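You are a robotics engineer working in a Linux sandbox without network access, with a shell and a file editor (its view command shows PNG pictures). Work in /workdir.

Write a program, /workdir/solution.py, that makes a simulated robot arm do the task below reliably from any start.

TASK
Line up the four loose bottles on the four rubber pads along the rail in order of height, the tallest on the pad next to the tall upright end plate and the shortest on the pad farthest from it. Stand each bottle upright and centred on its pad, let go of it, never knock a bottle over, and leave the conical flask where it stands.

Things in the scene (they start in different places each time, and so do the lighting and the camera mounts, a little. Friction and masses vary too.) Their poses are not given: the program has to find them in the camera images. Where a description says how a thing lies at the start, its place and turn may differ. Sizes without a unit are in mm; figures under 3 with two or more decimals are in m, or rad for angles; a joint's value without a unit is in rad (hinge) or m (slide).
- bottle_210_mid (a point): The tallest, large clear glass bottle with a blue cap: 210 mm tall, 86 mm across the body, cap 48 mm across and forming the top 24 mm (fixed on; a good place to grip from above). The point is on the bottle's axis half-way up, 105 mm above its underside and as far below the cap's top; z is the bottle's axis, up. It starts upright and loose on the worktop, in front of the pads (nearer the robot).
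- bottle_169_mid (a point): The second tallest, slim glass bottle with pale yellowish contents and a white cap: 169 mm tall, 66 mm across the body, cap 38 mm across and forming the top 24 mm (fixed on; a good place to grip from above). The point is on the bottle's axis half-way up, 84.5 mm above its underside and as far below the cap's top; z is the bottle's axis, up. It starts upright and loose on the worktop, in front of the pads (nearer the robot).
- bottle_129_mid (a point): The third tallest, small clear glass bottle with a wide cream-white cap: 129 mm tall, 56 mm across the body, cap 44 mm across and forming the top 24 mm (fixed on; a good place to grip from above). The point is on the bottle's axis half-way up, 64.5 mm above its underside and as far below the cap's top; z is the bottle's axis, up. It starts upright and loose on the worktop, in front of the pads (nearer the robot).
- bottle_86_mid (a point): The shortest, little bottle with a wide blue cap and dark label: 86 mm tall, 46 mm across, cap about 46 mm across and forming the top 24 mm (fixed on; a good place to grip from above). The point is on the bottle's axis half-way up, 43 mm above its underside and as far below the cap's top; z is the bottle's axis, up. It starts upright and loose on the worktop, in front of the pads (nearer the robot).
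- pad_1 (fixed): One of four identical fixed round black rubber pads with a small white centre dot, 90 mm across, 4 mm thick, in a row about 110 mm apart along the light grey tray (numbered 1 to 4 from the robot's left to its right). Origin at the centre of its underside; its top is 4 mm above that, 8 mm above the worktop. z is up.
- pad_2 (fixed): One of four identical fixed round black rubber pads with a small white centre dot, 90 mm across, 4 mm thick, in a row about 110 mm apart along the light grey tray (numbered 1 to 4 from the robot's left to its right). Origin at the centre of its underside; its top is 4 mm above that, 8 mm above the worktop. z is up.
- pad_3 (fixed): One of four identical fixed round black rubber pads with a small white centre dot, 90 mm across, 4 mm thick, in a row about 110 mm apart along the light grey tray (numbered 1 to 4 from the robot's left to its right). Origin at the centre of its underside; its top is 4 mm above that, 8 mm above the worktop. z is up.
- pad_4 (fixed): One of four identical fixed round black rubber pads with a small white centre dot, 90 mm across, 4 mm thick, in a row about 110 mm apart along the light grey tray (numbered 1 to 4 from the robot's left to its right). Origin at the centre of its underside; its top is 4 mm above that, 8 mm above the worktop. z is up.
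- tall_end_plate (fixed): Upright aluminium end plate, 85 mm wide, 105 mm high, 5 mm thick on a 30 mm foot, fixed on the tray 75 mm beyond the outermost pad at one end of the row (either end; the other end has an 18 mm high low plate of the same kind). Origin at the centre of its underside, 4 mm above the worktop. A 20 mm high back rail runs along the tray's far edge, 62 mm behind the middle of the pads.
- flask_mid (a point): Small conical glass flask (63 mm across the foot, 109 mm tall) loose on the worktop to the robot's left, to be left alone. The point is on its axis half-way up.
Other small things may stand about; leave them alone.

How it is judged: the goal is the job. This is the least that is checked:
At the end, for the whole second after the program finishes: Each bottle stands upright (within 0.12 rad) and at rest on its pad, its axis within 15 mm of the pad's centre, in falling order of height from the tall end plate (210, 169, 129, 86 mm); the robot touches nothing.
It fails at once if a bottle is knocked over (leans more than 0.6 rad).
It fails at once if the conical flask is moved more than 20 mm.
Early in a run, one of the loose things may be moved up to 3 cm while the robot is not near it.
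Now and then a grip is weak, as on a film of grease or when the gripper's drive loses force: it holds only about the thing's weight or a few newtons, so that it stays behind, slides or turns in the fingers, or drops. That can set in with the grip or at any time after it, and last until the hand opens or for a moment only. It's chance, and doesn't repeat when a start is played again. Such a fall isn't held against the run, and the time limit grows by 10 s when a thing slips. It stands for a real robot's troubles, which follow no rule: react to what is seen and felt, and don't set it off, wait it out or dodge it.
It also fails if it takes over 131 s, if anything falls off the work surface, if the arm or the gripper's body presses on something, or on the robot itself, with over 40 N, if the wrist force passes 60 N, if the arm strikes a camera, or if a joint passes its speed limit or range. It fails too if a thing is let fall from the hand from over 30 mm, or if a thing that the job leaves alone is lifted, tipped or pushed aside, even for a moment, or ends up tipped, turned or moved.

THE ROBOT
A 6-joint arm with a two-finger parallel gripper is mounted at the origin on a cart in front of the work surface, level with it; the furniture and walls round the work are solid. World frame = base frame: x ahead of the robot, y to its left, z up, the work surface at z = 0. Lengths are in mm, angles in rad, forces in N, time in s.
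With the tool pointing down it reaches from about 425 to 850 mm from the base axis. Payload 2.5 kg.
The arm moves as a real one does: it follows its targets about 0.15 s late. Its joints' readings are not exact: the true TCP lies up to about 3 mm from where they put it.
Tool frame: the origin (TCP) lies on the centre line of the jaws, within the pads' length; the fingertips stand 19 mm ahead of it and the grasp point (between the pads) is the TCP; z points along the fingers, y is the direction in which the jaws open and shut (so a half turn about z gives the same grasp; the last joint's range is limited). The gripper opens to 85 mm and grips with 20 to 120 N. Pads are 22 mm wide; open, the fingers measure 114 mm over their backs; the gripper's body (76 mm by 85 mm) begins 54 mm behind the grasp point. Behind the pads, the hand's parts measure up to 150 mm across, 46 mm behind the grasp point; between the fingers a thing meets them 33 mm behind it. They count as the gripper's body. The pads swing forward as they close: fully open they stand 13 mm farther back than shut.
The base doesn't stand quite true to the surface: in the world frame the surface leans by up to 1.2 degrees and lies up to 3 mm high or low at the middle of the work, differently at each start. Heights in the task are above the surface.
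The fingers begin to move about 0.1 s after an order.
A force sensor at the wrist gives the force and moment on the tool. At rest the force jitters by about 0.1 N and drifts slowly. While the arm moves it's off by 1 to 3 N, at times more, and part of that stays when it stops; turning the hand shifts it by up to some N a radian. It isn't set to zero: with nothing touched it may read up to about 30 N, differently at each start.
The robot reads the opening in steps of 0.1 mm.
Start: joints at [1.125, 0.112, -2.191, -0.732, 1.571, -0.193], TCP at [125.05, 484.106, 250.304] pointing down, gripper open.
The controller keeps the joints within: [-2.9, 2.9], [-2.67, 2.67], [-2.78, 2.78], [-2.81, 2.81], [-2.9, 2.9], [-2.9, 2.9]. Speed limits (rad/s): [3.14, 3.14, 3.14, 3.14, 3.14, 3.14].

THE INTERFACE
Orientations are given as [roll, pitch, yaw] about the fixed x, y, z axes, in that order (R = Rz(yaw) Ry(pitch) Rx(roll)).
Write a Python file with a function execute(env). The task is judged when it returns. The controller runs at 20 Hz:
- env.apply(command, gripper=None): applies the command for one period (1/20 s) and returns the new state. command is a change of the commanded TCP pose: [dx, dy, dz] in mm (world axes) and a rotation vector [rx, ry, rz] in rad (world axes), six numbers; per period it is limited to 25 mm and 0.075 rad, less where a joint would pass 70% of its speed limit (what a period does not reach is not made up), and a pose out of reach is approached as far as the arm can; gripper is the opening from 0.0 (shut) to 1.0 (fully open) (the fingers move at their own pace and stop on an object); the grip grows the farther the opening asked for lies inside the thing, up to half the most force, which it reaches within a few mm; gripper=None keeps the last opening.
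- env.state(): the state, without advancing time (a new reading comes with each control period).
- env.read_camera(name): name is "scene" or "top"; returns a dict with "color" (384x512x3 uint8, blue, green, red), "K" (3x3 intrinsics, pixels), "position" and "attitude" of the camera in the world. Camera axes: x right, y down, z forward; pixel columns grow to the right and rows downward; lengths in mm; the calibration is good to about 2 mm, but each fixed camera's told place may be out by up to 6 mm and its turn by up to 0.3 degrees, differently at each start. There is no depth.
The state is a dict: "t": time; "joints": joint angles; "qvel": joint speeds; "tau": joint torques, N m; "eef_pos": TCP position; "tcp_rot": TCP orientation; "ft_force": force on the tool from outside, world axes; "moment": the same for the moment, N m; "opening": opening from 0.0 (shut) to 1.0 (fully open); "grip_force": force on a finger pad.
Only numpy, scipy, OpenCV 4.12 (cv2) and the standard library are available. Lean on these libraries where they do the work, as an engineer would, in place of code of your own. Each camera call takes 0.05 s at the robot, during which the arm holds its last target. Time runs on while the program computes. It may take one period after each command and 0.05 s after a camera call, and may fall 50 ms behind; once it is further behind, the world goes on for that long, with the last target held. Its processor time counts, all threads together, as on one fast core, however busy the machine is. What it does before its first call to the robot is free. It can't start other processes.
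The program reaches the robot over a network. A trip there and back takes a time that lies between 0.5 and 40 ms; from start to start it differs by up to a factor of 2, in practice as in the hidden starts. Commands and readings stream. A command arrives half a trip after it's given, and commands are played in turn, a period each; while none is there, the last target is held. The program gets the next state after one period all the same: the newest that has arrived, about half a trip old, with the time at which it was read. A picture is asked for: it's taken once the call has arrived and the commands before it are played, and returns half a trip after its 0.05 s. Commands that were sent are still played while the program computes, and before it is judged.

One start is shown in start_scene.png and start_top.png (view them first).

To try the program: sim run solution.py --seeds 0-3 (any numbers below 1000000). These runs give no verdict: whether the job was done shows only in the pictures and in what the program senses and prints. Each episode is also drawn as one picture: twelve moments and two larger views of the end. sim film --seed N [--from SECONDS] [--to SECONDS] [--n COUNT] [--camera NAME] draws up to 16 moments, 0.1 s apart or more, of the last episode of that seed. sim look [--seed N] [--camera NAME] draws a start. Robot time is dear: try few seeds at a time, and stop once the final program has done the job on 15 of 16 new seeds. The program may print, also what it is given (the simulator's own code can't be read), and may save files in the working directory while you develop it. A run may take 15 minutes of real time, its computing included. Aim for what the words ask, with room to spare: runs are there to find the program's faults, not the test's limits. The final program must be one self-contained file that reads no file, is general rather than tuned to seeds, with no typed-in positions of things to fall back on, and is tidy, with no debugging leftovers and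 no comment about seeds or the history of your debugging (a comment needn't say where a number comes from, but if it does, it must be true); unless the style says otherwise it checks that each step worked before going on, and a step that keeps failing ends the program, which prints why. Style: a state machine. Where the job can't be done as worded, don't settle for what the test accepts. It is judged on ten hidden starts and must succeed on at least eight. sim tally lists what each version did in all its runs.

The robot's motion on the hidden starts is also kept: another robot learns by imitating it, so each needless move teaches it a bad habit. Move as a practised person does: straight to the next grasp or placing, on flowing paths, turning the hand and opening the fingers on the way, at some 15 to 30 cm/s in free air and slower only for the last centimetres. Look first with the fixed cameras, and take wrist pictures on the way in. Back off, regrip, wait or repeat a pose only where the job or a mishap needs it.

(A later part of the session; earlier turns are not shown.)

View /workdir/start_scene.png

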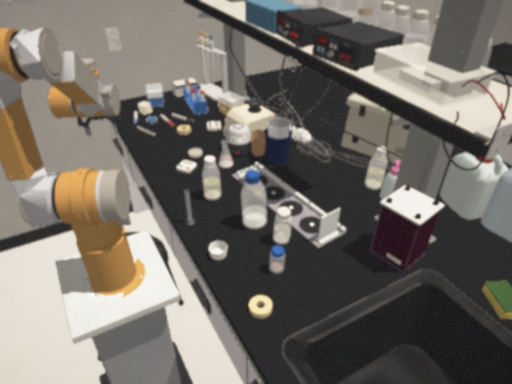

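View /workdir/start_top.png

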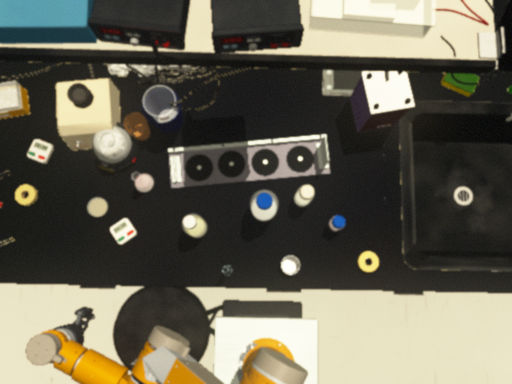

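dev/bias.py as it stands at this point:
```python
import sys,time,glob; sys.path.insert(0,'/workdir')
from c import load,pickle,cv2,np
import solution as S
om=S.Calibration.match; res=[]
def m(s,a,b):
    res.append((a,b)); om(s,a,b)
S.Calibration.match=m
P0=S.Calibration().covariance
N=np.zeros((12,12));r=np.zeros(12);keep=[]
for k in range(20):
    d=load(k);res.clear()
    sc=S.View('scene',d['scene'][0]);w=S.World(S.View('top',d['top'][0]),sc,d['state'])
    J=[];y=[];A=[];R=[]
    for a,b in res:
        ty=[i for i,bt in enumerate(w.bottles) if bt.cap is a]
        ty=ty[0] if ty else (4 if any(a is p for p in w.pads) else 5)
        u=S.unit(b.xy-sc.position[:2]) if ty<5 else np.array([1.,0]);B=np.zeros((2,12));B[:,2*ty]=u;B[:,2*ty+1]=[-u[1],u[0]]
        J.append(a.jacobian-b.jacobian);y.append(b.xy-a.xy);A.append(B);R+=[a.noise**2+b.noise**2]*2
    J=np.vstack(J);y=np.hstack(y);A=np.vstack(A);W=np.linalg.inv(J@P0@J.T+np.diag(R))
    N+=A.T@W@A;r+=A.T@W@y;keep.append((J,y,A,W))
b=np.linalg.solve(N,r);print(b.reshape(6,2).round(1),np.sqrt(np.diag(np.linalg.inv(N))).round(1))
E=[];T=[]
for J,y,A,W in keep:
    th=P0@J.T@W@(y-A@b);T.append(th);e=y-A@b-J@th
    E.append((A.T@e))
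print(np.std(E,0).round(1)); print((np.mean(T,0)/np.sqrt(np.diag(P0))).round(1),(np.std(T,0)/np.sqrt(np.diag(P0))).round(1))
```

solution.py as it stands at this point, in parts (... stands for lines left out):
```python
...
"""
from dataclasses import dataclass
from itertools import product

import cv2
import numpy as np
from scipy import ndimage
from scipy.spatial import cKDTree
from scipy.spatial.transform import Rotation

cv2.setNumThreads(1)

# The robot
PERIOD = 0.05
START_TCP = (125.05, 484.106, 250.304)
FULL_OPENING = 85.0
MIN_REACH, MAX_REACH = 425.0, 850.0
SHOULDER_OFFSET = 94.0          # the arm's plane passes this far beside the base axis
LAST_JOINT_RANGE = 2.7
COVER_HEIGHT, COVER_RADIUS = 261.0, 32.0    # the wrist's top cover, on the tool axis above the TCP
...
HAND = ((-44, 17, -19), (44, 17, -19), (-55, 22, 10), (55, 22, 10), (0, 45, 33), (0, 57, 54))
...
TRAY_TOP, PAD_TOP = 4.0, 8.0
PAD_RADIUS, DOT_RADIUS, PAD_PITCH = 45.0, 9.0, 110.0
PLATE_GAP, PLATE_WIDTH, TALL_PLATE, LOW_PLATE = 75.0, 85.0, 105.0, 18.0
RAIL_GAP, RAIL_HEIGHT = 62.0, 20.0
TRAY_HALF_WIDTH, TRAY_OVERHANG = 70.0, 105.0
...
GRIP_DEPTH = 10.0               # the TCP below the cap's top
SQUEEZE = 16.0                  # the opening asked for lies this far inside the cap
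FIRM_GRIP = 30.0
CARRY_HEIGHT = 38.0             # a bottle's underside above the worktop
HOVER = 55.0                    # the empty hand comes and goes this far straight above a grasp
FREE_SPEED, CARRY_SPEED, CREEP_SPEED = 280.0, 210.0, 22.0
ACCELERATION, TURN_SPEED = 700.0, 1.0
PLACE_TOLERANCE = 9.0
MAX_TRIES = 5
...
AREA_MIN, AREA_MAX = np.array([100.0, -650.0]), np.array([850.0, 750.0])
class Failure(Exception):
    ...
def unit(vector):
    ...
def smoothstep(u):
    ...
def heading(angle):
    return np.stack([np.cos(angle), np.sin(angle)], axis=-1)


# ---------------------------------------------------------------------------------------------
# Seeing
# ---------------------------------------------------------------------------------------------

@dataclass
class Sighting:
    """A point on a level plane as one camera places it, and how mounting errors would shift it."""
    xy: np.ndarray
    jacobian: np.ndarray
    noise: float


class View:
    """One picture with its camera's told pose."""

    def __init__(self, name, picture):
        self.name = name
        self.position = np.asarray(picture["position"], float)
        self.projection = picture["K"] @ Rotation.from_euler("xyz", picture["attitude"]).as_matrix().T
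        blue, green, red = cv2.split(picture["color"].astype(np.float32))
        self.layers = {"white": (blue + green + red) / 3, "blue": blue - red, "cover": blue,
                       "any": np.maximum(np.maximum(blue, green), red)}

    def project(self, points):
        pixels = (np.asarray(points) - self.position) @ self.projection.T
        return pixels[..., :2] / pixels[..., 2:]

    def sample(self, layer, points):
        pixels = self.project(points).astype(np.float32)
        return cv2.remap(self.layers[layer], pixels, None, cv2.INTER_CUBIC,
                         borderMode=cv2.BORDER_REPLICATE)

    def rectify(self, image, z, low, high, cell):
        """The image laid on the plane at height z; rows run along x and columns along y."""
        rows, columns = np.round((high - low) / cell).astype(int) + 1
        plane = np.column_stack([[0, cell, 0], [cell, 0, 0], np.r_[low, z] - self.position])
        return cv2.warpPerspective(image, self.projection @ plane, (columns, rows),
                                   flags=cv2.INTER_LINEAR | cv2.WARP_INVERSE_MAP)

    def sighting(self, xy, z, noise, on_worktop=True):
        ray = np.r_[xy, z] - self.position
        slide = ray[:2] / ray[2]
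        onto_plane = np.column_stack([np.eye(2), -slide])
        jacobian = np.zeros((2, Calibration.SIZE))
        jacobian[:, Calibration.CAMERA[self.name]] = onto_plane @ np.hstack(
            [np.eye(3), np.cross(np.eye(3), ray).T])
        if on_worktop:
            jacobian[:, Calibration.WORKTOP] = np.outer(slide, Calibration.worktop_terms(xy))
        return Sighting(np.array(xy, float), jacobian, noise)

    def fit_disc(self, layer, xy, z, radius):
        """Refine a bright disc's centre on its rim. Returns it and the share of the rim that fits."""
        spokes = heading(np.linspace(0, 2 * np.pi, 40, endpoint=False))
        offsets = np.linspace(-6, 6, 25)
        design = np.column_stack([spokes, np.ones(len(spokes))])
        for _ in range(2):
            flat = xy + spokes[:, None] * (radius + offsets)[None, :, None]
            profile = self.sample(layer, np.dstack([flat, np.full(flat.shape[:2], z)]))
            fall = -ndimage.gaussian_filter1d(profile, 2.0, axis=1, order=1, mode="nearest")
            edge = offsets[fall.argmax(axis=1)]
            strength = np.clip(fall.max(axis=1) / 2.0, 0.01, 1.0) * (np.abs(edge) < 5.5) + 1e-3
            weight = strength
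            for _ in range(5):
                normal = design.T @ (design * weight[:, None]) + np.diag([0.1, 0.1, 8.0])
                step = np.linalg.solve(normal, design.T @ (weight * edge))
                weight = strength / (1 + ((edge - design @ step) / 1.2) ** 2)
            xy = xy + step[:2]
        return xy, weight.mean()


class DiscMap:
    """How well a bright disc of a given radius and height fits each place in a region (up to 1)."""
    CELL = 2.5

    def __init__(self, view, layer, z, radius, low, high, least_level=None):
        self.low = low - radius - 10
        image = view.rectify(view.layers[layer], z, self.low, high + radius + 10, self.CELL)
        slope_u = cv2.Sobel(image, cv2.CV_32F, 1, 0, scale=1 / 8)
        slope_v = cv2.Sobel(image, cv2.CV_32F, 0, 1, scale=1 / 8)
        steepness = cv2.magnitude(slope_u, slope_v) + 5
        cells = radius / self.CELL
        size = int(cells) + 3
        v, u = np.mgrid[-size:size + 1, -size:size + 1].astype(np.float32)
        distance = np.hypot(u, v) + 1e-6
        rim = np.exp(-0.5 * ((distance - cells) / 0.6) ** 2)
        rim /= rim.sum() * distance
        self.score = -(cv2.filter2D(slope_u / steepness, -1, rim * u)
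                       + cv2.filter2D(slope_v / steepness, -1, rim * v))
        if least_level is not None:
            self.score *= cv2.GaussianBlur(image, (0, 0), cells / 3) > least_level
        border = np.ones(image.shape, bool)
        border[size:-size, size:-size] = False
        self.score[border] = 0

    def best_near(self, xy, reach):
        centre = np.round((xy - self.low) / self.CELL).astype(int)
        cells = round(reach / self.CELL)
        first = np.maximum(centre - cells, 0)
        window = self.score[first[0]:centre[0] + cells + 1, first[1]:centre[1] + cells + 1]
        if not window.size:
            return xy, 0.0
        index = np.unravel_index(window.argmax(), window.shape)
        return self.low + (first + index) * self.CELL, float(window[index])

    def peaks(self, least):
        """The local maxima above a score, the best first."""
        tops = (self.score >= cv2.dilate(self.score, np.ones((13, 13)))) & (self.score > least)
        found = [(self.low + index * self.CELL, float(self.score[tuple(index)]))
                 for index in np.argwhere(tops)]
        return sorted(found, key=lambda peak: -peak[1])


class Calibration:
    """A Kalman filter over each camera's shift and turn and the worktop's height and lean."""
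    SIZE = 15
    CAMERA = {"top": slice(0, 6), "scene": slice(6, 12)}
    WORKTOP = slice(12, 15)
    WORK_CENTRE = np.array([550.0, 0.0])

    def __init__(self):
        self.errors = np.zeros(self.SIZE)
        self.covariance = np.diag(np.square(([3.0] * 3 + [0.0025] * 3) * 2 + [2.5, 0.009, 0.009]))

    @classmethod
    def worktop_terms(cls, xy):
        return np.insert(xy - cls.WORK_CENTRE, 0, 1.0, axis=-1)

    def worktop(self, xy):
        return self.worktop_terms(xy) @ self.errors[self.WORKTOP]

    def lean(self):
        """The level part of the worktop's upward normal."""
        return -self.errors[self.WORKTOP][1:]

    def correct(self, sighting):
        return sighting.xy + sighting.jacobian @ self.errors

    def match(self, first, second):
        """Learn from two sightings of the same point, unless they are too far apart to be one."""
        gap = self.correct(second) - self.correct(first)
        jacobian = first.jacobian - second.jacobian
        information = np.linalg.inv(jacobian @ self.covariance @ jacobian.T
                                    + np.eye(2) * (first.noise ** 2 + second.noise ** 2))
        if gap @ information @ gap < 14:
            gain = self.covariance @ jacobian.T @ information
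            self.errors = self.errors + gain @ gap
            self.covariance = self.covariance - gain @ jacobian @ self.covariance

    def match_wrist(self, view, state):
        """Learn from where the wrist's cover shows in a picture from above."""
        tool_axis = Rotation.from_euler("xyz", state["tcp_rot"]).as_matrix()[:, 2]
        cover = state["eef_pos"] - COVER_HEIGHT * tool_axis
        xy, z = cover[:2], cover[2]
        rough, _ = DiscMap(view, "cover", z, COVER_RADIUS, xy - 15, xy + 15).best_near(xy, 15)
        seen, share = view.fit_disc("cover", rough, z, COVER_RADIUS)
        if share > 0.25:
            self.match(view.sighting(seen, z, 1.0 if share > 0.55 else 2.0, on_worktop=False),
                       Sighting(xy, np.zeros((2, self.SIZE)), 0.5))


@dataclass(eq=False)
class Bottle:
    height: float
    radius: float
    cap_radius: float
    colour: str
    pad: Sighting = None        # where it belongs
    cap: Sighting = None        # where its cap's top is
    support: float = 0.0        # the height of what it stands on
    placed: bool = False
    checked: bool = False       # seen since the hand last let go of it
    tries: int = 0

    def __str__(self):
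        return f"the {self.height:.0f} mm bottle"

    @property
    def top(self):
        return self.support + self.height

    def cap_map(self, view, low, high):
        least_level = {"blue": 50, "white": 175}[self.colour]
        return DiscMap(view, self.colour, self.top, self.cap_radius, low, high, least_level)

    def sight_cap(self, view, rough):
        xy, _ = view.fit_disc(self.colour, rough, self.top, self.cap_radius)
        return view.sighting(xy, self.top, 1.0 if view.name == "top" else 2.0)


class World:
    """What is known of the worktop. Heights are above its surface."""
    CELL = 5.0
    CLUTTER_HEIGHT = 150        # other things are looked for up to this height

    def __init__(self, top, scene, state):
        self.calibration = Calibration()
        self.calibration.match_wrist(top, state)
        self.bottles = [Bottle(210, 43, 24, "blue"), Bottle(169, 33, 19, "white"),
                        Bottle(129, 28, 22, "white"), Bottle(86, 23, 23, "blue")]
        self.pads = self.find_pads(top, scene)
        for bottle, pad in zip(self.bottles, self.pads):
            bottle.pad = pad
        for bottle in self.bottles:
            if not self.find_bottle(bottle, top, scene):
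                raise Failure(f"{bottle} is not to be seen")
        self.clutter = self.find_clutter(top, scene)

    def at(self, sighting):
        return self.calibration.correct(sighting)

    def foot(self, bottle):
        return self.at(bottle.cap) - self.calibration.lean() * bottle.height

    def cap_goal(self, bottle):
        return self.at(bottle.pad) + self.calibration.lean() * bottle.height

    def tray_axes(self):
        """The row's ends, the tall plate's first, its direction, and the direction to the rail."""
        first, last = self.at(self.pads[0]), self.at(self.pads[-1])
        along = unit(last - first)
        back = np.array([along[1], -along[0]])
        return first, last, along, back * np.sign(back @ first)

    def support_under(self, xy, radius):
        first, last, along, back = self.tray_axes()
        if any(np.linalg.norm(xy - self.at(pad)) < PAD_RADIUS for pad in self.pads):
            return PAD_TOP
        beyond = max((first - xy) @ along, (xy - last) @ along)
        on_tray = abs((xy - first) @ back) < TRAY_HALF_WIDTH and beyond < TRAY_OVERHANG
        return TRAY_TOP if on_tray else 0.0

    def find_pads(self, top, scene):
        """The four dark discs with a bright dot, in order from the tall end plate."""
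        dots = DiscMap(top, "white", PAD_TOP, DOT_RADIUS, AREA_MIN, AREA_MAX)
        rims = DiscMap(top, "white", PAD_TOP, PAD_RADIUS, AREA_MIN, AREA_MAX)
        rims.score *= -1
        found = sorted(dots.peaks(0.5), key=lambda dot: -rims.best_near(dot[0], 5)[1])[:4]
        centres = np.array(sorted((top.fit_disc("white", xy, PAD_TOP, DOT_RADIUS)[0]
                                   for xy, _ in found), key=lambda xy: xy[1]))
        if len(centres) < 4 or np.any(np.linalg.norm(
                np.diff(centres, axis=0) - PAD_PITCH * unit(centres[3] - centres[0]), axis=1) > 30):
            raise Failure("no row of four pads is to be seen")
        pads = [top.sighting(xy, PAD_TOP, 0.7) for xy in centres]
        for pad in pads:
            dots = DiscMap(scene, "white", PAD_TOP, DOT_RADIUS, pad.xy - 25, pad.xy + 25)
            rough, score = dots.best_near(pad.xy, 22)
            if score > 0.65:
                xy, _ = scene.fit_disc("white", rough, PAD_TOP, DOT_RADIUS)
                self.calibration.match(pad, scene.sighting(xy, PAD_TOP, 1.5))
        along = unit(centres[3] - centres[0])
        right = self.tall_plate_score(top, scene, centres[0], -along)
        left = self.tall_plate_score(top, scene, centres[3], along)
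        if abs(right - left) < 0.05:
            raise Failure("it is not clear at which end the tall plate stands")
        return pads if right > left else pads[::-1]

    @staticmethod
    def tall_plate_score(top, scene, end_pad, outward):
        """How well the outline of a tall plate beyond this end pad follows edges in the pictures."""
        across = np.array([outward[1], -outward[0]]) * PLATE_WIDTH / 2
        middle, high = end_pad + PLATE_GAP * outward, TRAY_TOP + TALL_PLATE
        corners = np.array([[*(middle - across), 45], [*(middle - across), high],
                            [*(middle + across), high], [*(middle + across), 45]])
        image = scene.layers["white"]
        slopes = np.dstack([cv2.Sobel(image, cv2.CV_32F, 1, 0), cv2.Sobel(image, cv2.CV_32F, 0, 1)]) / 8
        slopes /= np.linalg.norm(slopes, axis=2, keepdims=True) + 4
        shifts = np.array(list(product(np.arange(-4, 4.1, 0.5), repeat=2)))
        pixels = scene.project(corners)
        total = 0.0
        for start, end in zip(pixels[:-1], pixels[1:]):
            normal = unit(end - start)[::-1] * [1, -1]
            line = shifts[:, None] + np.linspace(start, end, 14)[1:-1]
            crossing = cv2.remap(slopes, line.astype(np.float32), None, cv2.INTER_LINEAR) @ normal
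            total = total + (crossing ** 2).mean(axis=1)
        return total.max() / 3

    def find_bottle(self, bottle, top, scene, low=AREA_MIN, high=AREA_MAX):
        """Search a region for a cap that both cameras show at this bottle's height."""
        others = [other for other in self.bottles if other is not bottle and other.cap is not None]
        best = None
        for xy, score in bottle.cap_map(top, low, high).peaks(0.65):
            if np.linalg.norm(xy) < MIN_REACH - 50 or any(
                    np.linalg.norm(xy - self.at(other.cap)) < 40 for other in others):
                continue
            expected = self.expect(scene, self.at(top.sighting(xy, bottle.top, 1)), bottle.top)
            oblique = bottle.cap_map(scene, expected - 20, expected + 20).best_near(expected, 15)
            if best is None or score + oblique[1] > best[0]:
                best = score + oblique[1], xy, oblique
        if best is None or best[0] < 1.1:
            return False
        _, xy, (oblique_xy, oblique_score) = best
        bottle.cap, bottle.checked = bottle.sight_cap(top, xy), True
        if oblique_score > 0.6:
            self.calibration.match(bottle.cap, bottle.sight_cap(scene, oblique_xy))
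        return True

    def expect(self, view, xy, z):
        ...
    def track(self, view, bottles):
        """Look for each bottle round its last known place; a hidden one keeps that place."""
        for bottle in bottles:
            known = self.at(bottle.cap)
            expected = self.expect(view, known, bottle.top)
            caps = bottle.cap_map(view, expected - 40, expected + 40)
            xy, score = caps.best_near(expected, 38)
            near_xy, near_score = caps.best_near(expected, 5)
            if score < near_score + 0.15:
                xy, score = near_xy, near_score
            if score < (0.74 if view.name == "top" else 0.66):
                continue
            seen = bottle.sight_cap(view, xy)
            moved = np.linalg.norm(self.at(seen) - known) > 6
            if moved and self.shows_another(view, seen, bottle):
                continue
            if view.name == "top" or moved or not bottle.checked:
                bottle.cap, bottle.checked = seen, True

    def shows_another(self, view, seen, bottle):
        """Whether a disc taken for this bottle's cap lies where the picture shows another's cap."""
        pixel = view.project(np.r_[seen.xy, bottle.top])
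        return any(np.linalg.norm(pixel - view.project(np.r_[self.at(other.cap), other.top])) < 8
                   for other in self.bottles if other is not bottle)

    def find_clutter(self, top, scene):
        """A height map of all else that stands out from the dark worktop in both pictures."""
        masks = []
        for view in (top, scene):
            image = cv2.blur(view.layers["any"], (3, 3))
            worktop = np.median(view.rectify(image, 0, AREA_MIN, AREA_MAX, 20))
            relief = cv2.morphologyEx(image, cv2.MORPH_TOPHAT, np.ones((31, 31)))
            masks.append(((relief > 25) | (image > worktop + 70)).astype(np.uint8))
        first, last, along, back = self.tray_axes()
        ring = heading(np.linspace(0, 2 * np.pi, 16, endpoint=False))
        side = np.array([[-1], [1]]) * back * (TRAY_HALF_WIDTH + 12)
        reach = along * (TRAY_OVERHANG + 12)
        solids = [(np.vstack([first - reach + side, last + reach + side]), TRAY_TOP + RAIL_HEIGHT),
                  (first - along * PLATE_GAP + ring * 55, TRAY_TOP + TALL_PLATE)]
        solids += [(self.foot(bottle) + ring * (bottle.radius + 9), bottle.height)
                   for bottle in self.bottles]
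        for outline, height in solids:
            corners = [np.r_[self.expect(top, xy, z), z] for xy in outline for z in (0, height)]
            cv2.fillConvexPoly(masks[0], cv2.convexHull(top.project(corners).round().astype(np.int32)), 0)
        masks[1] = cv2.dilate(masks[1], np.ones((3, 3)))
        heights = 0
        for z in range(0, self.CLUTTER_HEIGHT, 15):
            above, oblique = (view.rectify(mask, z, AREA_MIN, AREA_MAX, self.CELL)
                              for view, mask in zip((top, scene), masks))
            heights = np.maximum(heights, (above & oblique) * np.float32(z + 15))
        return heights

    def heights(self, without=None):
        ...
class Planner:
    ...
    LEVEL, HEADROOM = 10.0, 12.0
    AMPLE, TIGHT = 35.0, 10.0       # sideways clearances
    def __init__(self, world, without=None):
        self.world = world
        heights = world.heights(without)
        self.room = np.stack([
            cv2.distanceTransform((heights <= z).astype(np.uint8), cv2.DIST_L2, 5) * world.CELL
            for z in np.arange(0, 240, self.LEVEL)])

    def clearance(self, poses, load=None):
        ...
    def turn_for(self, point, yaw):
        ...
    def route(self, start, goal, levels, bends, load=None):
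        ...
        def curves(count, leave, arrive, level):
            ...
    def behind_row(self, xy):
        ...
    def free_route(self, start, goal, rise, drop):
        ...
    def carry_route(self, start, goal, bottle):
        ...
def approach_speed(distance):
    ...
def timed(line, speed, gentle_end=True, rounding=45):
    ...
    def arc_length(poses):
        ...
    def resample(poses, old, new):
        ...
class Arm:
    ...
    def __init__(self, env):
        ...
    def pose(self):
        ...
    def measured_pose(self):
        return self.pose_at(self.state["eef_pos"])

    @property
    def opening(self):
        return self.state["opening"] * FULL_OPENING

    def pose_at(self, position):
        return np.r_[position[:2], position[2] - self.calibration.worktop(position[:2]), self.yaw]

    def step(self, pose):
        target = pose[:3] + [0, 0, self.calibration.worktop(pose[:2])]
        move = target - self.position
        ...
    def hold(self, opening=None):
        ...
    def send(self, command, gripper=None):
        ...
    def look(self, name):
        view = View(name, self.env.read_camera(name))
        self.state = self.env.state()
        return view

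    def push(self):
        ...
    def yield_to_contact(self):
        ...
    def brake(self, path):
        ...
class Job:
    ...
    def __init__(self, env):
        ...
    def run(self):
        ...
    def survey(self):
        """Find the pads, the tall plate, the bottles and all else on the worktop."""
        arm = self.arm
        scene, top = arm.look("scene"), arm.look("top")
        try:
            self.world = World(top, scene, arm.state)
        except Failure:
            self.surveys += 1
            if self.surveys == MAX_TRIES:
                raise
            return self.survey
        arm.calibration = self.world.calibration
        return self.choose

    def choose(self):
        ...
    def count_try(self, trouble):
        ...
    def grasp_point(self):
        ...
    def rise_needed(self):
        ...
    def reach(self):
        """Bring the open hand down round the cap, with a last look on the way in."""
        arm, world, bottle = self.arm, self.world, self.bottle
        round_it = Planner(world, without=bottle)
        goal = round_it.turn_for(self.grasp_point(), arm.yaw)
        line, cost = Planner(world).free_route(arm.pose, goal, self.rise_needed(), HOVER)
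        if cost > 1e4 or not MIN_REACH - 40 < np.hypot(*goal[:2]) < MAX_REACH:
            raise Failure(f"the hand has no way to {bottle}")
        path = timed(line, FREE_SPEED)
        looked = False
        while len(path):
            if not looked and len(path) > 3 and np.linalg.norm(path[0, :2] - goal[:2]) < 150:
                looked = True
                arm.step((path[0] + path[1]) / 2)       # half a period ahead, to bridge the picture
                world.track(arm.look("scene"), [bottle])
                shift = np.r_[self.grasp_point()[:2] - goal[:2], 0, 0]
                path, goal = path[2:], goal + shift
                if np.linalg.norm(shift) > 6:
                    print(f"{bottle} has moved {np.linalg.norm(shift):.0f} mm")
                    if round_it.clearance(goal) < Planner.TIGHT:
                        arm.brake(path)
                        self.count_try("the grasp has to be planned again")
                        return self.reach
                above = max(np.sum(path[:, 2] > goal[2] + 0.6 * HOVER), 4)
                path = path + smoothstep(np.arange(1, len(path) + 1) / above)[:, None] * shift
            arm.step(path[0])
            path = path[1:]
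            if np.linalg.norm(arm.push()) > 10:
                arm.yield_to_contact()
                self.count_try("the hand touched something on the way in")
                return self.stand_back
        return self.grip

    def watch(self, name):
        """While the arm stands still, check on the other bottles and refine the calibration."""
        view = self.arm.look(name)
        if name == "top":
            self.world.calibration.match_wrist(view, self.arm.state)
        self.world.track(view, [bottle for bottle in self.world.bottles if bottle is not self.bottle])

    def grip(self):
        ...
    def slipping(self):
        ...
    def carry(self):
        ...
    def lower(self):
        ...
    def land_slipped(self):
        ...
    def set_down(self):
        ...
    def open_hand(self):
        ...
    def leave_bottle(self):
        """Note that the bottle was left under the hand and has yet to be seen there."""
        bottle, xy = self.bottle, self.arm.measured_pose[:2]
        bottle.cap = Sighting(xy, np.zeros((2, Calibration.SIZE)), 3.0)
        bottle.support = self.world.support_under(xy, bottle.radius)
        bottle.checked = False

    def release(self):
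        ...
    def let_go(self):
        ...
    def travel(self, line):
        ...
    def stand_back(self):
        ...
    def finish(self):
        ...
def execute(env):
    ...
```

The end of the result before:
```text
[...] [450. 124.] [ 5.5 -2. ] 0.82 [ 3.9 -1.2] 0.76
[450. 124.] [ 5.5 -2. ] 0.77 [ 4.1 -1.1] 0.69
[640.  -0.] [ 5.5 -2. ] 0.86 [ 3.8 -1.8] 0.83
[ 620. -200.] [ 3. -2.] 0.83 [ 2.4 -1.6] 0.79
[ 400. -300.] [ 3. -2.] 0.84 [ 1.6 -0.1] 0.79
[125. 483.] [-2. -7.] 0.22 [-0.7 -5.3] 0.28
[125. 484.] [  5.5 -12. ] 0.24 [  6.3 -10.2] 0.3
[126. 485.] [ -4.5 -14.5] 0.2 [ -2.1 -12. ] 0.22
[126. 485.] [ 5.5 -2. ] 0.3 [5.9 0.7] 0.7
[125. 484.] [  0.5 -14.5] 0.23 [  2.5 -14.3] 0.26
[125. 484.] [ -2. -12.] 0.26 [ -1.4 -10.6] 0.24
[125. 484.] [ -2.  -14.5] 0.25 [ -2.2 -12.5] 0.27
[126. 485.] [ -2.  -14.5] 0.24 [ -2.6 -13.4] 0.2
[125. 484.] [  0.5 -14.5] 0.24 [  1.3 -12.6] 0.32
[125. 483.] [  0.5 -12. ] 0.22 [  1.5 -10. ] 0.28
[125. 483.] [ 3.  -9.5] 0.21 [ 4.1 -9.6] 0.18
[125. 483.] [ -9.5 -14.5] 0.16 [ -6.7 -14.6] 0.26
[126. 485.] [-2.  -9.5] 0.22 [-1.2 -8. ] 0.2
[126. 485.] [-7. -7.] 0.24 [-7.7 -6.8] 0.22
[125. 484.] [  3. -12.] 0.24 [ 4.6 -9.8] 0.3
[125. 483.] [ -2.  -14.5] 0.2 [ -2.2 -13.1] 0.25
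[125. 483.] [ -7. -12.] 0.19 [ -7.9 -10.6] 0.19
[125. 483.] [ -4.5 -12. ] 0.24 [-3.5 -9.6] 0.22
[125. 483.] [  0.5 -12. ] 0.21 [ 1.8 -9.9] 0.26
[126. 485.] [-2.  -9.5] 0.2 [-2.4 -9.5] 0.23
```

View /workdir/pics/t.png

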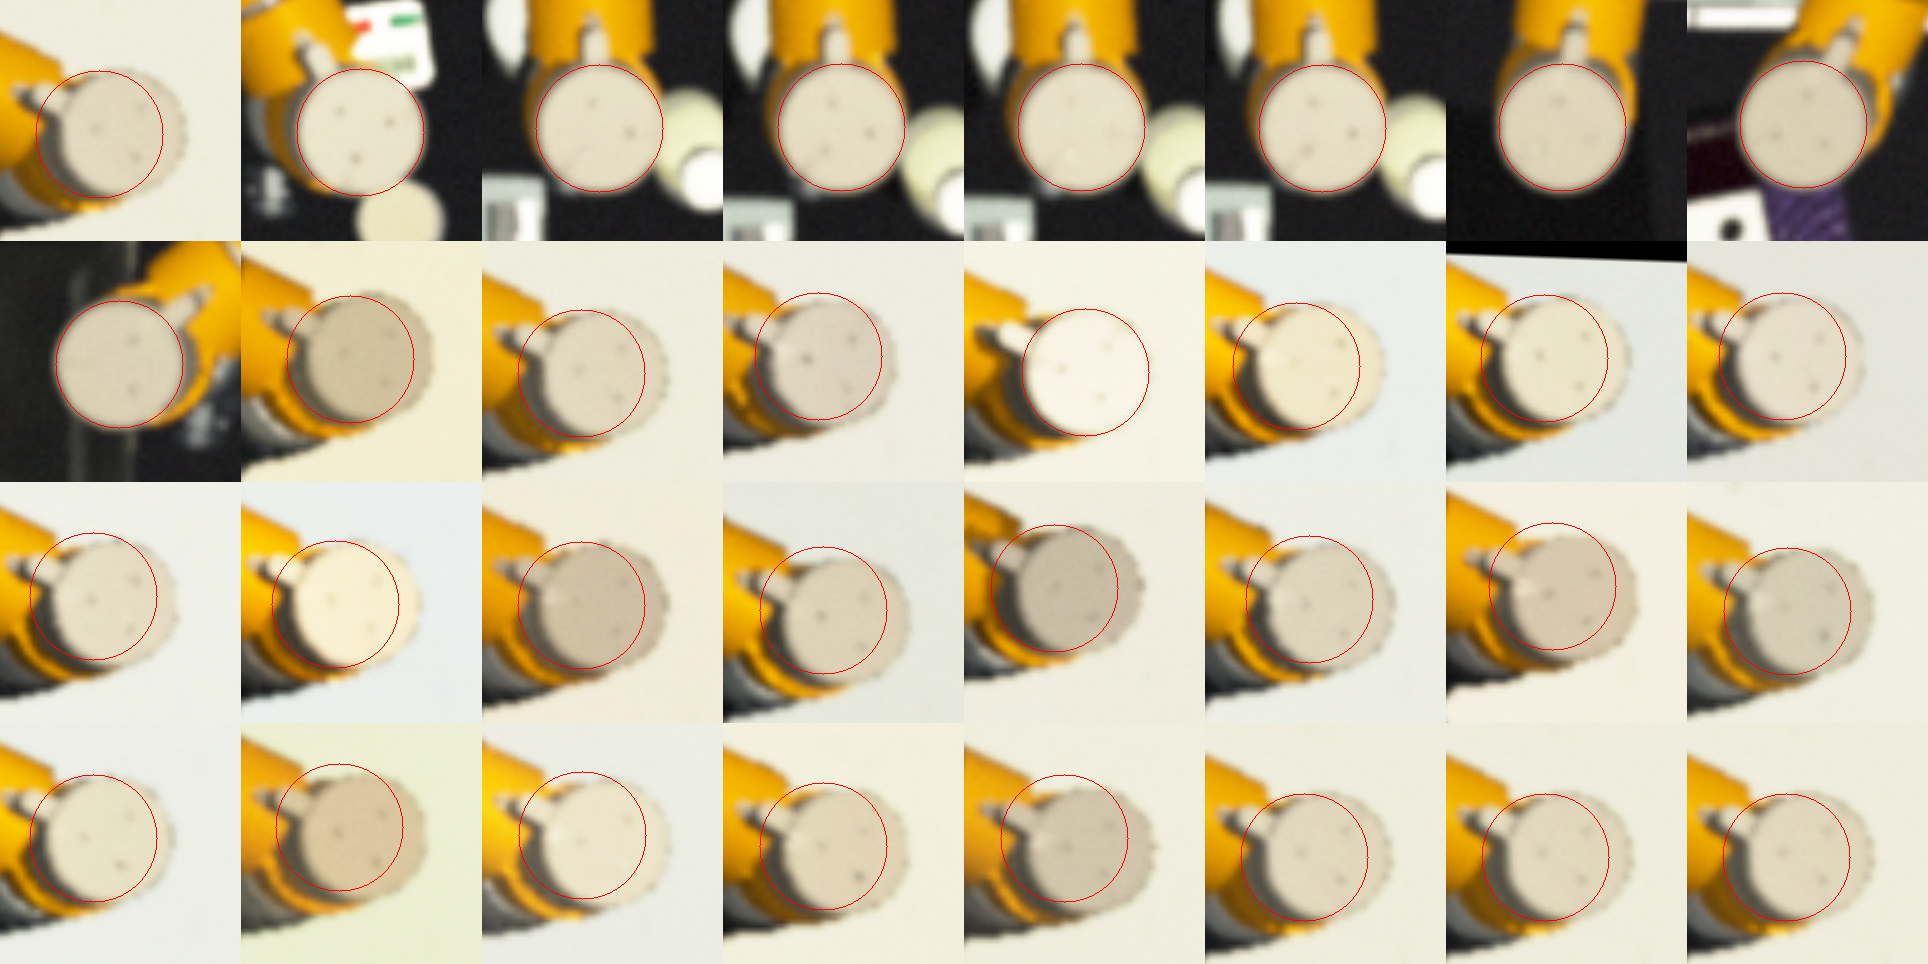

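```bash
cd /workdir; cat > dev/ed.py <<'E'
def edit(pairs,path='/workdir/solution.py'):
    s=open(path).read()
    for a,b in pairs:
        assert s.count(a)==1,(s.count(a),a)
        s=s.replace(a,b)
    open(path,'w').write(s)
E
cd dev; cat > e1.py <<'E'
from ed import edit
edit([
("""    def __init__(self, top, scene, state):
        self.calibration = Calibration()
        self.calibration.match_wrist(top, state)
""","""    def __init__(self, top, scene):
        self.calibration = Calibration()
"""),
("World(top, scene, arm.state)","World(top, scene)"),
('''    def match_wrist(self, view, state):
        """Learn from where the wrist's cover shows in a picture from above."""
        tool_axis = Rotation.from_euler("xyz", state["tcp_rot"]).as_matrix()[:, 2]
        cover = state["eef_pos"] - COVER_HEIGHT * tool_axis
        xy, z = cover[:2], cover[2]
        rough, _ = DiscMap(view, "cover", z, COVER_RADIUS, xy - 15, xy + 15).best_near(xy, 15)
        seen, share = view.fit_disc("cover", rough, z, COVER_RADIUS)
        if share > 0.25:
            self.match(view.sighting(seen, z, 1.0 if share > 0.55 else 2.0, on_worktop=False),
                       Sighting(xy, np.zeros((2, self.SIZE)), 0.5))
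''','''    def match_wrist(self, view):
        """Learn from where the wrist's cover shows in a picture from above."""
        xy, z = view.cover[:2], view.cover[2]
        rough, _ = DiscMap(view, "cover", z, COVER_RADIUS, xy - 18, xy + 18).best_near(xy, 18)
        seen, share = view.fit_disc("cover", rough, z, COVER_RADIUS)
        if share > 0.5:
            self.match(view.sighting(seen, z, 1.0, on_worktop=False), Sighting.exact(xy))
            self.tied_to_arm = True
'''),
("""        self.errors = np.zeros(self.SIZE)
""","""        self.errors = np.zeros(self.SIZE)
        self.tied_to_arm = False
"""),
("""    noise: float

""",'''    noise: float

    @classmethod
    def exact(cls, xy):
        """A point known from the robot's own readings."""
        return cls(xy, np.zeros((2, Calibration.SIZE)), 0.5)

'''),
("Sighting(xy, np.zeros((2, Calibration.SIZE)), 3.0)","Sighting.exact(xy)"),
('''    """One picture with its camera's told pose."""

    def __init__(self, name, picture):
        self.name = name
''','''    """One picture, with its camera's told pose and the place of the wrist's cover at the time."""

    def __init__(self, name, picture, cover):
        self.name = name
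        self.cover = cover
'''),
("""        view = View(name, self.env.read_camera(name))
        self.state = self.env.state()
        return view
""","""        before = self.cover
        picture = self.env.read_camera(name)
        self.state = self.env.state()
        return View(name, picture, (before + self.cover) / 2)
"""),
("""    def pose_at(self""",'''    @property
    def cover(self):
        tool_axis = Rotation.from_euler("xyz", self.state["tcp_rot"]).as_matrix()[:, 2]
        return self.state["eef_pos"] - COVER_HEIGHT * tool_axis

    def pose_at(self'''),
("match_wrist(view, self.arm.state)","match_wrist(view)"),
('''    def cap_map(self''','''    @property
    def rim(self):
        """The height at which the edge of the cap's top shows in the pictures."""
        return self.top - 3.0

    def cap_map(self'''),
("DiscMap(view, self.colour, self.top,","DiscMap(view, self.colour, self.rim,"),
("rough, self.top, self.cap_radius)\n        return view.sighting(xy, self.top,","rough, self.rim, self.cap_radius)\n        return view.sighting(xy, self.rim,"),
("top.sighting(xy, bottle.top, 1)), bottle.top)","top.sighting(xy, bottle.rim, 1)), bottle.rim)"),
("self.expect(view, known, bottle.top)","self.expect(view, known, bottle.rim)"),
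("np.r_[seen.xy, bottle.top]","np.r_[seen.xy, bottle.rim]"),
("np.r_[self.at(other.cap), other.top]","np.r_[self.expect(view, self.at(other.cap), other.rim), other.rim]"),
("""        masks[1] = cv2.dilate(masks[1], np.ones((3, 3)))
        heights = 0
        for z in range(0, self.CLUTTER_HEIGHT, 15):
            above, oblique = (view.rectify(mask, z, AREA_MIN, AREA_MAX, self.CELL)
                              for view, mask in zip((top, scene), masks))
            heights = np.maximum(heights, (above & oblique) * np.float32(z + 15))
        return heights
""","""        # Things stand on the worktop: a column counts up to where either picture stops showing it.
        column, heights = 1, np.float32(0)
        for z in range(5, self.CLUTTER_HEIGHT, 10):
            for view, mask in zip((top, scene), masks):
                shift = self.expect(view, Calibration.WORK_CENTRE, z) - Calibration.WORK_CENTRE
                column = column & view.rectify(mask, z, AREA_MIN + shift, AREA_MAX + shift, self.CELL)
            heights = heights + column * np.float32(10)
        return heights
"""),
("""        self.room = np.stack([
            cv2.distanceTransform((heights <= z).astype(np.uint8), cv2.DIST_L2, 5) * world.CELL
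            for z in np.arange(0, 240, self.LEVEL)])
""","""        cells = np.stack([cv2.distanceTransform((heights <= z).astype(np.uint8), cv2.DIST_L2, 5)
                          for z in np.arange(0, 240, self.LEVEL)])
        self.room = np.minimum(cells, 100) * world.CELL
"""),
("tall_plate_score(top, scene, centres[0]","tall_plate_score(scene, centres[0]"),
("tall_plate_score(top, scene, centres[3]","tall_plate_score(scene, centres[3]"),
("tall_plate_score(top, scene, end_pad","tall_plate_score(scene, end_pad"),
("follows edges in the pictures","follows edges in the picture"),
("abs(right - left) < 0.05","abs(right - left) < 0.1"),
("from scipy.spatial import cKDTree\n",""),
("""        looked = False
        while len(path):
            if not looked and len(path) > 3 and np.linalg.norm(path[0, :2] - goal[:2]) < 150:
                looked = True
                arm.step((path[0] + path[1]) / 2)       # half a period ahead, to bridge the picture
                world.track(arm.look("scene"), [bottle])
                shift = np.r_[self.grasp_point()[:2] - goal[:2], 0, 0]
                path, goal = path[2:], goal + shift
                if np.linalg.norm(shift) > 6:
                    print(f"{bottle} has moved {np.linalg.norm(shift):.0f} mm")
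                    if round_it.clearance(goal) < Planner.TIGHT:
                        arm.brake(path)
                        self.count_try("the grasp has to be planned again")
                        return self.reach
                above = max(np.sum(path[:, 2] > goal[2] + 0.6 * HOVER), 4)
                path = path + smoothstep(np.arange(1, len(path) + 1) / above)[:, None] * shift
            arm.step(path[0])
""","""        looks = ["scene"] if world.calibration.tied_to_arm else ["scene", "top"]
        while len(path):
            away = np.linalg.norm(path[0, :2] - goal[:2])
            due = {"scene": away < 150, "top": away < 1 and path[0, 2] < goal[2] + 24}
            if looks and due[looks[0]] and len(path) > 3:
                arm.step((path[0] + path[1]) / 2)       # half a period ahead, to bridge the picture
                self.watch(looks.pop(0), [bottle] if away >= 1 else [])
                shift = np.r_[self.grasp_point()[:2] - goal[:2], 0, 0]
                path, goal = path[2:], goal + shift
                if away >= 1 and np.linalg.norm(shift) > 6:
                    print(f"{bottle} has moved {np.linalg.norm(shift):.0f} mm")
                    if round_it.clearance(goal) < Planner.TIGHT:
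                        arm.brake(path)
                        self.count_try("the grasp has to be planned again")
                        return self.reach
                periods = min(max(np.sum(path[:, 2] > goal[2] + 0.6 * HOVER), 6), len(path))
                path = path + smoothstep(np.arange(1, len(path) + 1) / periods)[:, None] * shift
            arm.step(path[0])
"""),
('''    def watch(self, name):
        """While the arm stands still, check on the other bottles and refine the calibration."""
''','''    def watch(self, name, bottles=None):
        """Take a picture to refine the calibration and check on bottles, by default the others."""
'''),
("""        self.world.track(view, [bottle for bottle in self.world.bottles if bottle is not self.bottle])
""","""        others = [bottle for bottle in self.world.bottles if bottle is not self.bottle]
        self.world.track(view, others if bottles is None else bottles)
"""),
])
E
python3 e1.py; sed -i "s/d\['top'\]\[0\])/d['top'][0],0)/; s/d\['scene'\]\[0\])/d['scene'][0],0)/; s/,d\['state'\])/)/" off.py bias.py; sed -i 's/N=np.zeros((12,12))/N=np.eye(12)*1e-3/' bias.py; python3 bias.py; python3 off.py | cut -c1-260 | sed 's/ [0-9]*+[0-9]*ms//g'
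```

View /workdir/pics/t.png

```text
[[-1.7 -0.5]
 [-0.5  0.1]
 [ 0.3  0.7]
 [-0.1 -0.3]
 [ 1.2 -0.4]
 [ 0.   0. ]] [ 1.9  1.5  1.8  1.5  1.8  1.5  1.7  1.5  1.8  1.5 31.6 31.6]
[1.4 1.3 1.1 1.1 0.9 0.8 0.9 1.  0.9 0.8 0.  0. ]
[-0.1 -0.   0.1 -0.   0.1  0.   0.1  0.  -0.1 -0.1 -0.  -0.1 -0.  -0.
  0.4] [0.4 0.3 0.1 0.4 0.4 0.3 0.4 0.3 0.4 0.4 0.3 0.4 0.3 0.8 0.9]
0 L L [0.26 0.77] 0.27s res 1.3 0.8 0.9 0.4 2.0 0.8 2.6 0.6 tab [-0.2 -0.3  0.1] corr [ 4.  -4.8]
     | y1.3/1.3 cl99 lift38 room12 3.3+2.2s | y1.3/1.3 cl99 lift38 room19 2.9+2.5s | y1.3/1.3 cl89 lift38 room27 2.6+2.9s | y0.6/0.6 cl31 lift38 room33 3.0+2.6s
1 L L [0.2  0.76] 0.15s res 0.4 0.3 0.7 0.3 1.3 1.1 2.0 0.6 tab [ 1.  -0.2  0.7] corr [-2.3 -0.1]
     | y1.3/1.3 cl75 lift38 room12 3.0+2.2s | y1.3/1.3 cl99 lift38 room27 2.5+3.0s | y1.3/1.3 cl32 lift38 room32 2.4+2.0s | y1.3/1.3 cl50 lift38 room32 2.8+2.5s
2 R R [0.61 0.16] 0.15s res 0.9 0.2 1.2 1.0 2.4 1.0 0.8 2.9 tab [-1.   0.8 -0.1] corr [-1.4  2.9]
     | y1.3/1.3 cl99 lift38 room17 3.3+2.5s | y1.3/1.3 cl49 lift123 room27 2.4+3.1s | y1.3/1.3 cl99 lift38 room22 2.8+2.2s | y1.1/1.1 cl33 lift38 room29 2.6+2.7s
3 L L [0.2  0.74] 0.14s res 1.1 0.7 0.3 1.0 3.3 1.7 1.5 1.0 tab [-0.5  0.4  0.8] corr [-5.6  1.5]
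     | y1.3/1.3 cl99 lift38 room17 3.1+2.1s | y1.3/1.3 cl44 lift38 room25 2.4+2.4s | y1.3/1.3 cl56 lift38 room36 2.5+1.9s | y1.8/1.8 cl32 lift38 room37 2.7+2.4s
4 R R [0.65 0.11] 0.15s res 0.8 0.5 0.5 1.8 1.6 1.0 1.9 1.2 tab [-0.9  0.5  0.6] corr [ 1.  -2.1]
     | y1.3/1.3 cl99 lift38 room17 2.5+3.5s | y1.3/1.3 cl48 lift63 room15 2.4+2.6s | y1.3/1.3 cl52 lift38 room32 2.4+1.8s | y1.3/1.3 cl35 lift38 room33 2.6+2.8s
5 R R [0.64 0.16] 0.15s res 0.9 0.9 0.7 1.2 1.9 2.0 0.8 2.7 tab [ 0.8 -0.3 -0.1] corr [ 1.4 -0.9]
     | y1.3/1.3 cl99 lift38 room14 3.0+2.8s | y1.3/1.3 cl99 lift38 room27 3.0+2.5s | y1.3/1.3 cl33 lift38 room27 2.5+2.5s | y1.3/1.3 cl48 lift38 room27 3.9+4.2s
6 L L [0.29 0.76] 0.15s res 0.1 0.4 0.7 0.5 1.1 1.1 1.8 0.7 tab [ 1.2 -0.4  0. ] corr [-0.2  3. ]
     | y1.3/1.3 cl99 lift38 room12 3.7+2.4s | y1.3/1.3 cl88 lift38 room21 3.4+3.1s | y1.3/1.3 cl61 lift38 room29 3.0+3.4s | y1.3/1.3 cl99 lift38 room31 2.9+3.0s
7 L L [0.19 0.65] 0.15s res 1.0 0.6 1.0 1.8 0.9 0.6 1.5 0.8 tab [-0.8  0.4  0.8] corr [-3.5  0.6]
     | y1.3/1.3 cl89 lift38 room17 3.3+2.1s | y1.3/1.3 cl99 lift38 room22 2.6+2.1s | y1.3/1.3 cl99 lift38 room30 3.0+2.8s | y0.8/1.0 cl32 lift38 room27 3.0+3.4s
8 L L [0.25 0.69] 0.15s res 0.5 0.3 0.8 0.2 2.2 1.7 1.5 1.5 tab [-0.1  0.1 -0.3] corr [3.6 0.6]
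     | y1.3/1.3 cl56 lift38 room12 3.5+2.5s | y1.3/1.3 cl99 lift38 room31 2.8+2.3s | y1.3/1.3 cl64 lift38 room28 2.5+2.7s | y1.3/1.3 cl71 lift38 room28 2.8+2.6s
9 R R [0.65 0.12] 0.15s res 1.3 1.0 0.4 0.9 3.5 1.1 1.8 2.3 tab [ 0.2 -0.1  0.4] corr [3.4 0.5]
     | y1.3/1.3 cl99 lift38 room12 3.5+2.1s | y1.3/1.3 cl99 lift63 room17 2.5+3.3s | y1.3/1.3 cl99 lift38 room27 2.9+2.5s | y1.3/1.3 cl79 lift38 room27 3.0+3.4s
10 R R [0.64 0.08] 0.15s res 0.9 0.1 1.0 1.4 2.8 3.2 1.1 0.5 tab [ 0.9 -0.5 -0. ] corr [-4.1  1.7]
     | y1.3/1.3 cl99 lift63 room29 2.1+5.2s | y1.3/1.3 cl99 lift38 room27 3.3+3.0s | y1.1/1.1 cl25 lift123 room32 2.8+3.5s | y1.1/1.1 cl36 lift38 room29 2.4+2.4s
11 R R [0.65 0.12] 0.15s res 1.0 1.1 0.6 4.1 0.7 0.7 0.2 tab [-1.5  0.6 -0.3] corr [1.  0.3]
     | y1.3/1.3 cl99 lift38 room17 3.6+2.1s | y1.3/1.3 cl68 lift63 room34 3.5+3.6s | y1.3/1.3 cl73 lift38 room25 2.4+1.8s | y1.1/1.1 cl32 lift38 room33 3.4+3.9s
12 R R [0.66 0.09] 0.16s res 1.6 0.7 0.8 0.4 1.2 1.7 1.7 0.5 tab [-1.2  0.6 -0.4] corr [ 2.2 -1. ]
     | y1.3/1.3 cl99 lift38 room17 4.1+2.2s | y1.3/1.3 cl99 lift38 room27 2.5+1.9s | y1.3/1.3 cl66 lift38 room25 3.0+2.4s | y1.3/1.3 cl96 lift38 room36 2.5+1.9s
13 L L [0.24 0.74] 0.15s res 1.0 0.2 0.6 3.2 0.6 0.8 1.2 tab [-0.6  0.5 -0.2] corr [1.4 2.4]
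     | y1.3/1.3 cl99 lift38 room17 3.4+2.1s | y1.3/1.3 cl99 lift38 room17 2.9+3.4s | y1.3/1.3 cl38 lift38 room24 2.6+2.8s | y1.3/1.3 cl52 lift38 room30 2.8+2.6s
14 L L [0.19 0.77] 0.16s res 1.0 0.9 1.0 0.5 2.6 2.8 1.9 0.8 tab [-0.2 -0.1  0.2] corr [-2.7 -0.2]
     | y1.3/1.3 cl99 lift38 room15 3.1+2.1s | y1.3/1.3 cl99 lift38 room17 2.8+2.3s | y1.3/1.3 cl88 lift38 room31 2.6+2.6s | y1.3/1.3 cl95 lift38 room30 2.5+1.9s
15 L L [0.18 0.76] 0.16s res 1.4 0.5 1.2 1.2 1.5 1.8 0.7 1.9 tab [ 0.8  0.2 -0.4] corr [2.7 5. ]
     | y1.3/1.3 cl73 lift38 room14 3.6+2.7s | y1.3/1.3 cl99 lift38 room30 2.5+2.0s | y1.3/1.3 cl73 lift38 room31 2.5+2.6s | y1.3/1.3 cl31 lift38 room35 2.6+2.2s
16 R R [0.69 0.11] 0.16s res 0.2 0.2 0.9 1.6 3.2 1.8 0.6 tab [-0.5  0.5  0.7] corr [ 4.4 -0.3]
     | y1.3/1.3 cl99 lift38 room17 4.0+2.1s | y1.3/1.3 cl99 lift38 room25 2.7+2.9s | y1.3/1.3 cl73 lift38 room27 3.1+2.9s | y1.3/1.3 cl35 lift38 room27 2.3+2.2s
17 L L [0.22 0.75] 0.15s res 0.5 0.6 1.0 2.2 1.7 2.2 1.2 tab [-1.4  0.4  0.9] corr [ 1.1 -3.6]
     | y1.3/1.3 cl68 lift38 room15 3.4+2.3s | y1.3/1.3 cl99 lift38 room24 2.5+2.2s | y1.3/1.3 cl29 lift38 room29 2.9+3.0s | y1.3/1.3 cl69 lift38 room30 2.9+2.6s
18 R R [0.53 0.11] 0.15s res 0.6 0.4 0.8 1.9 1.7 2.3 1.5 tab [-0.8  0.5  0.4] corr [ 2.6 -2.6]
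     | y1.3/1.3 cl99 lift38 room17 2.9+2.7s | y1.3/1.3 cl75 lift38 room23 3.2+2.9s | y1.3/1.3 cl51 lift123 room28 3.1+4.0s | y1.3/1.3 cl45 lift38 room27 2.8+2.9s
19 L L [0.22 0.77] 0.15s res 0.4 0.7 1.2 1.9 0.6 0.9 1.3 tab [-1.9  0.5  0.6] corr [-5.7 -2.6]
     | y1.3/1.3 cl99 lift38 room15 3.8+2.6s | y1.3/1.3 cl99 lift38 room27 3.5+3.4s | y1.3/1.3 cl73 lift38 room18 3.0+3.5s | y1.3/1.3 cl53 lift38 room28 2.8+2.8s
```

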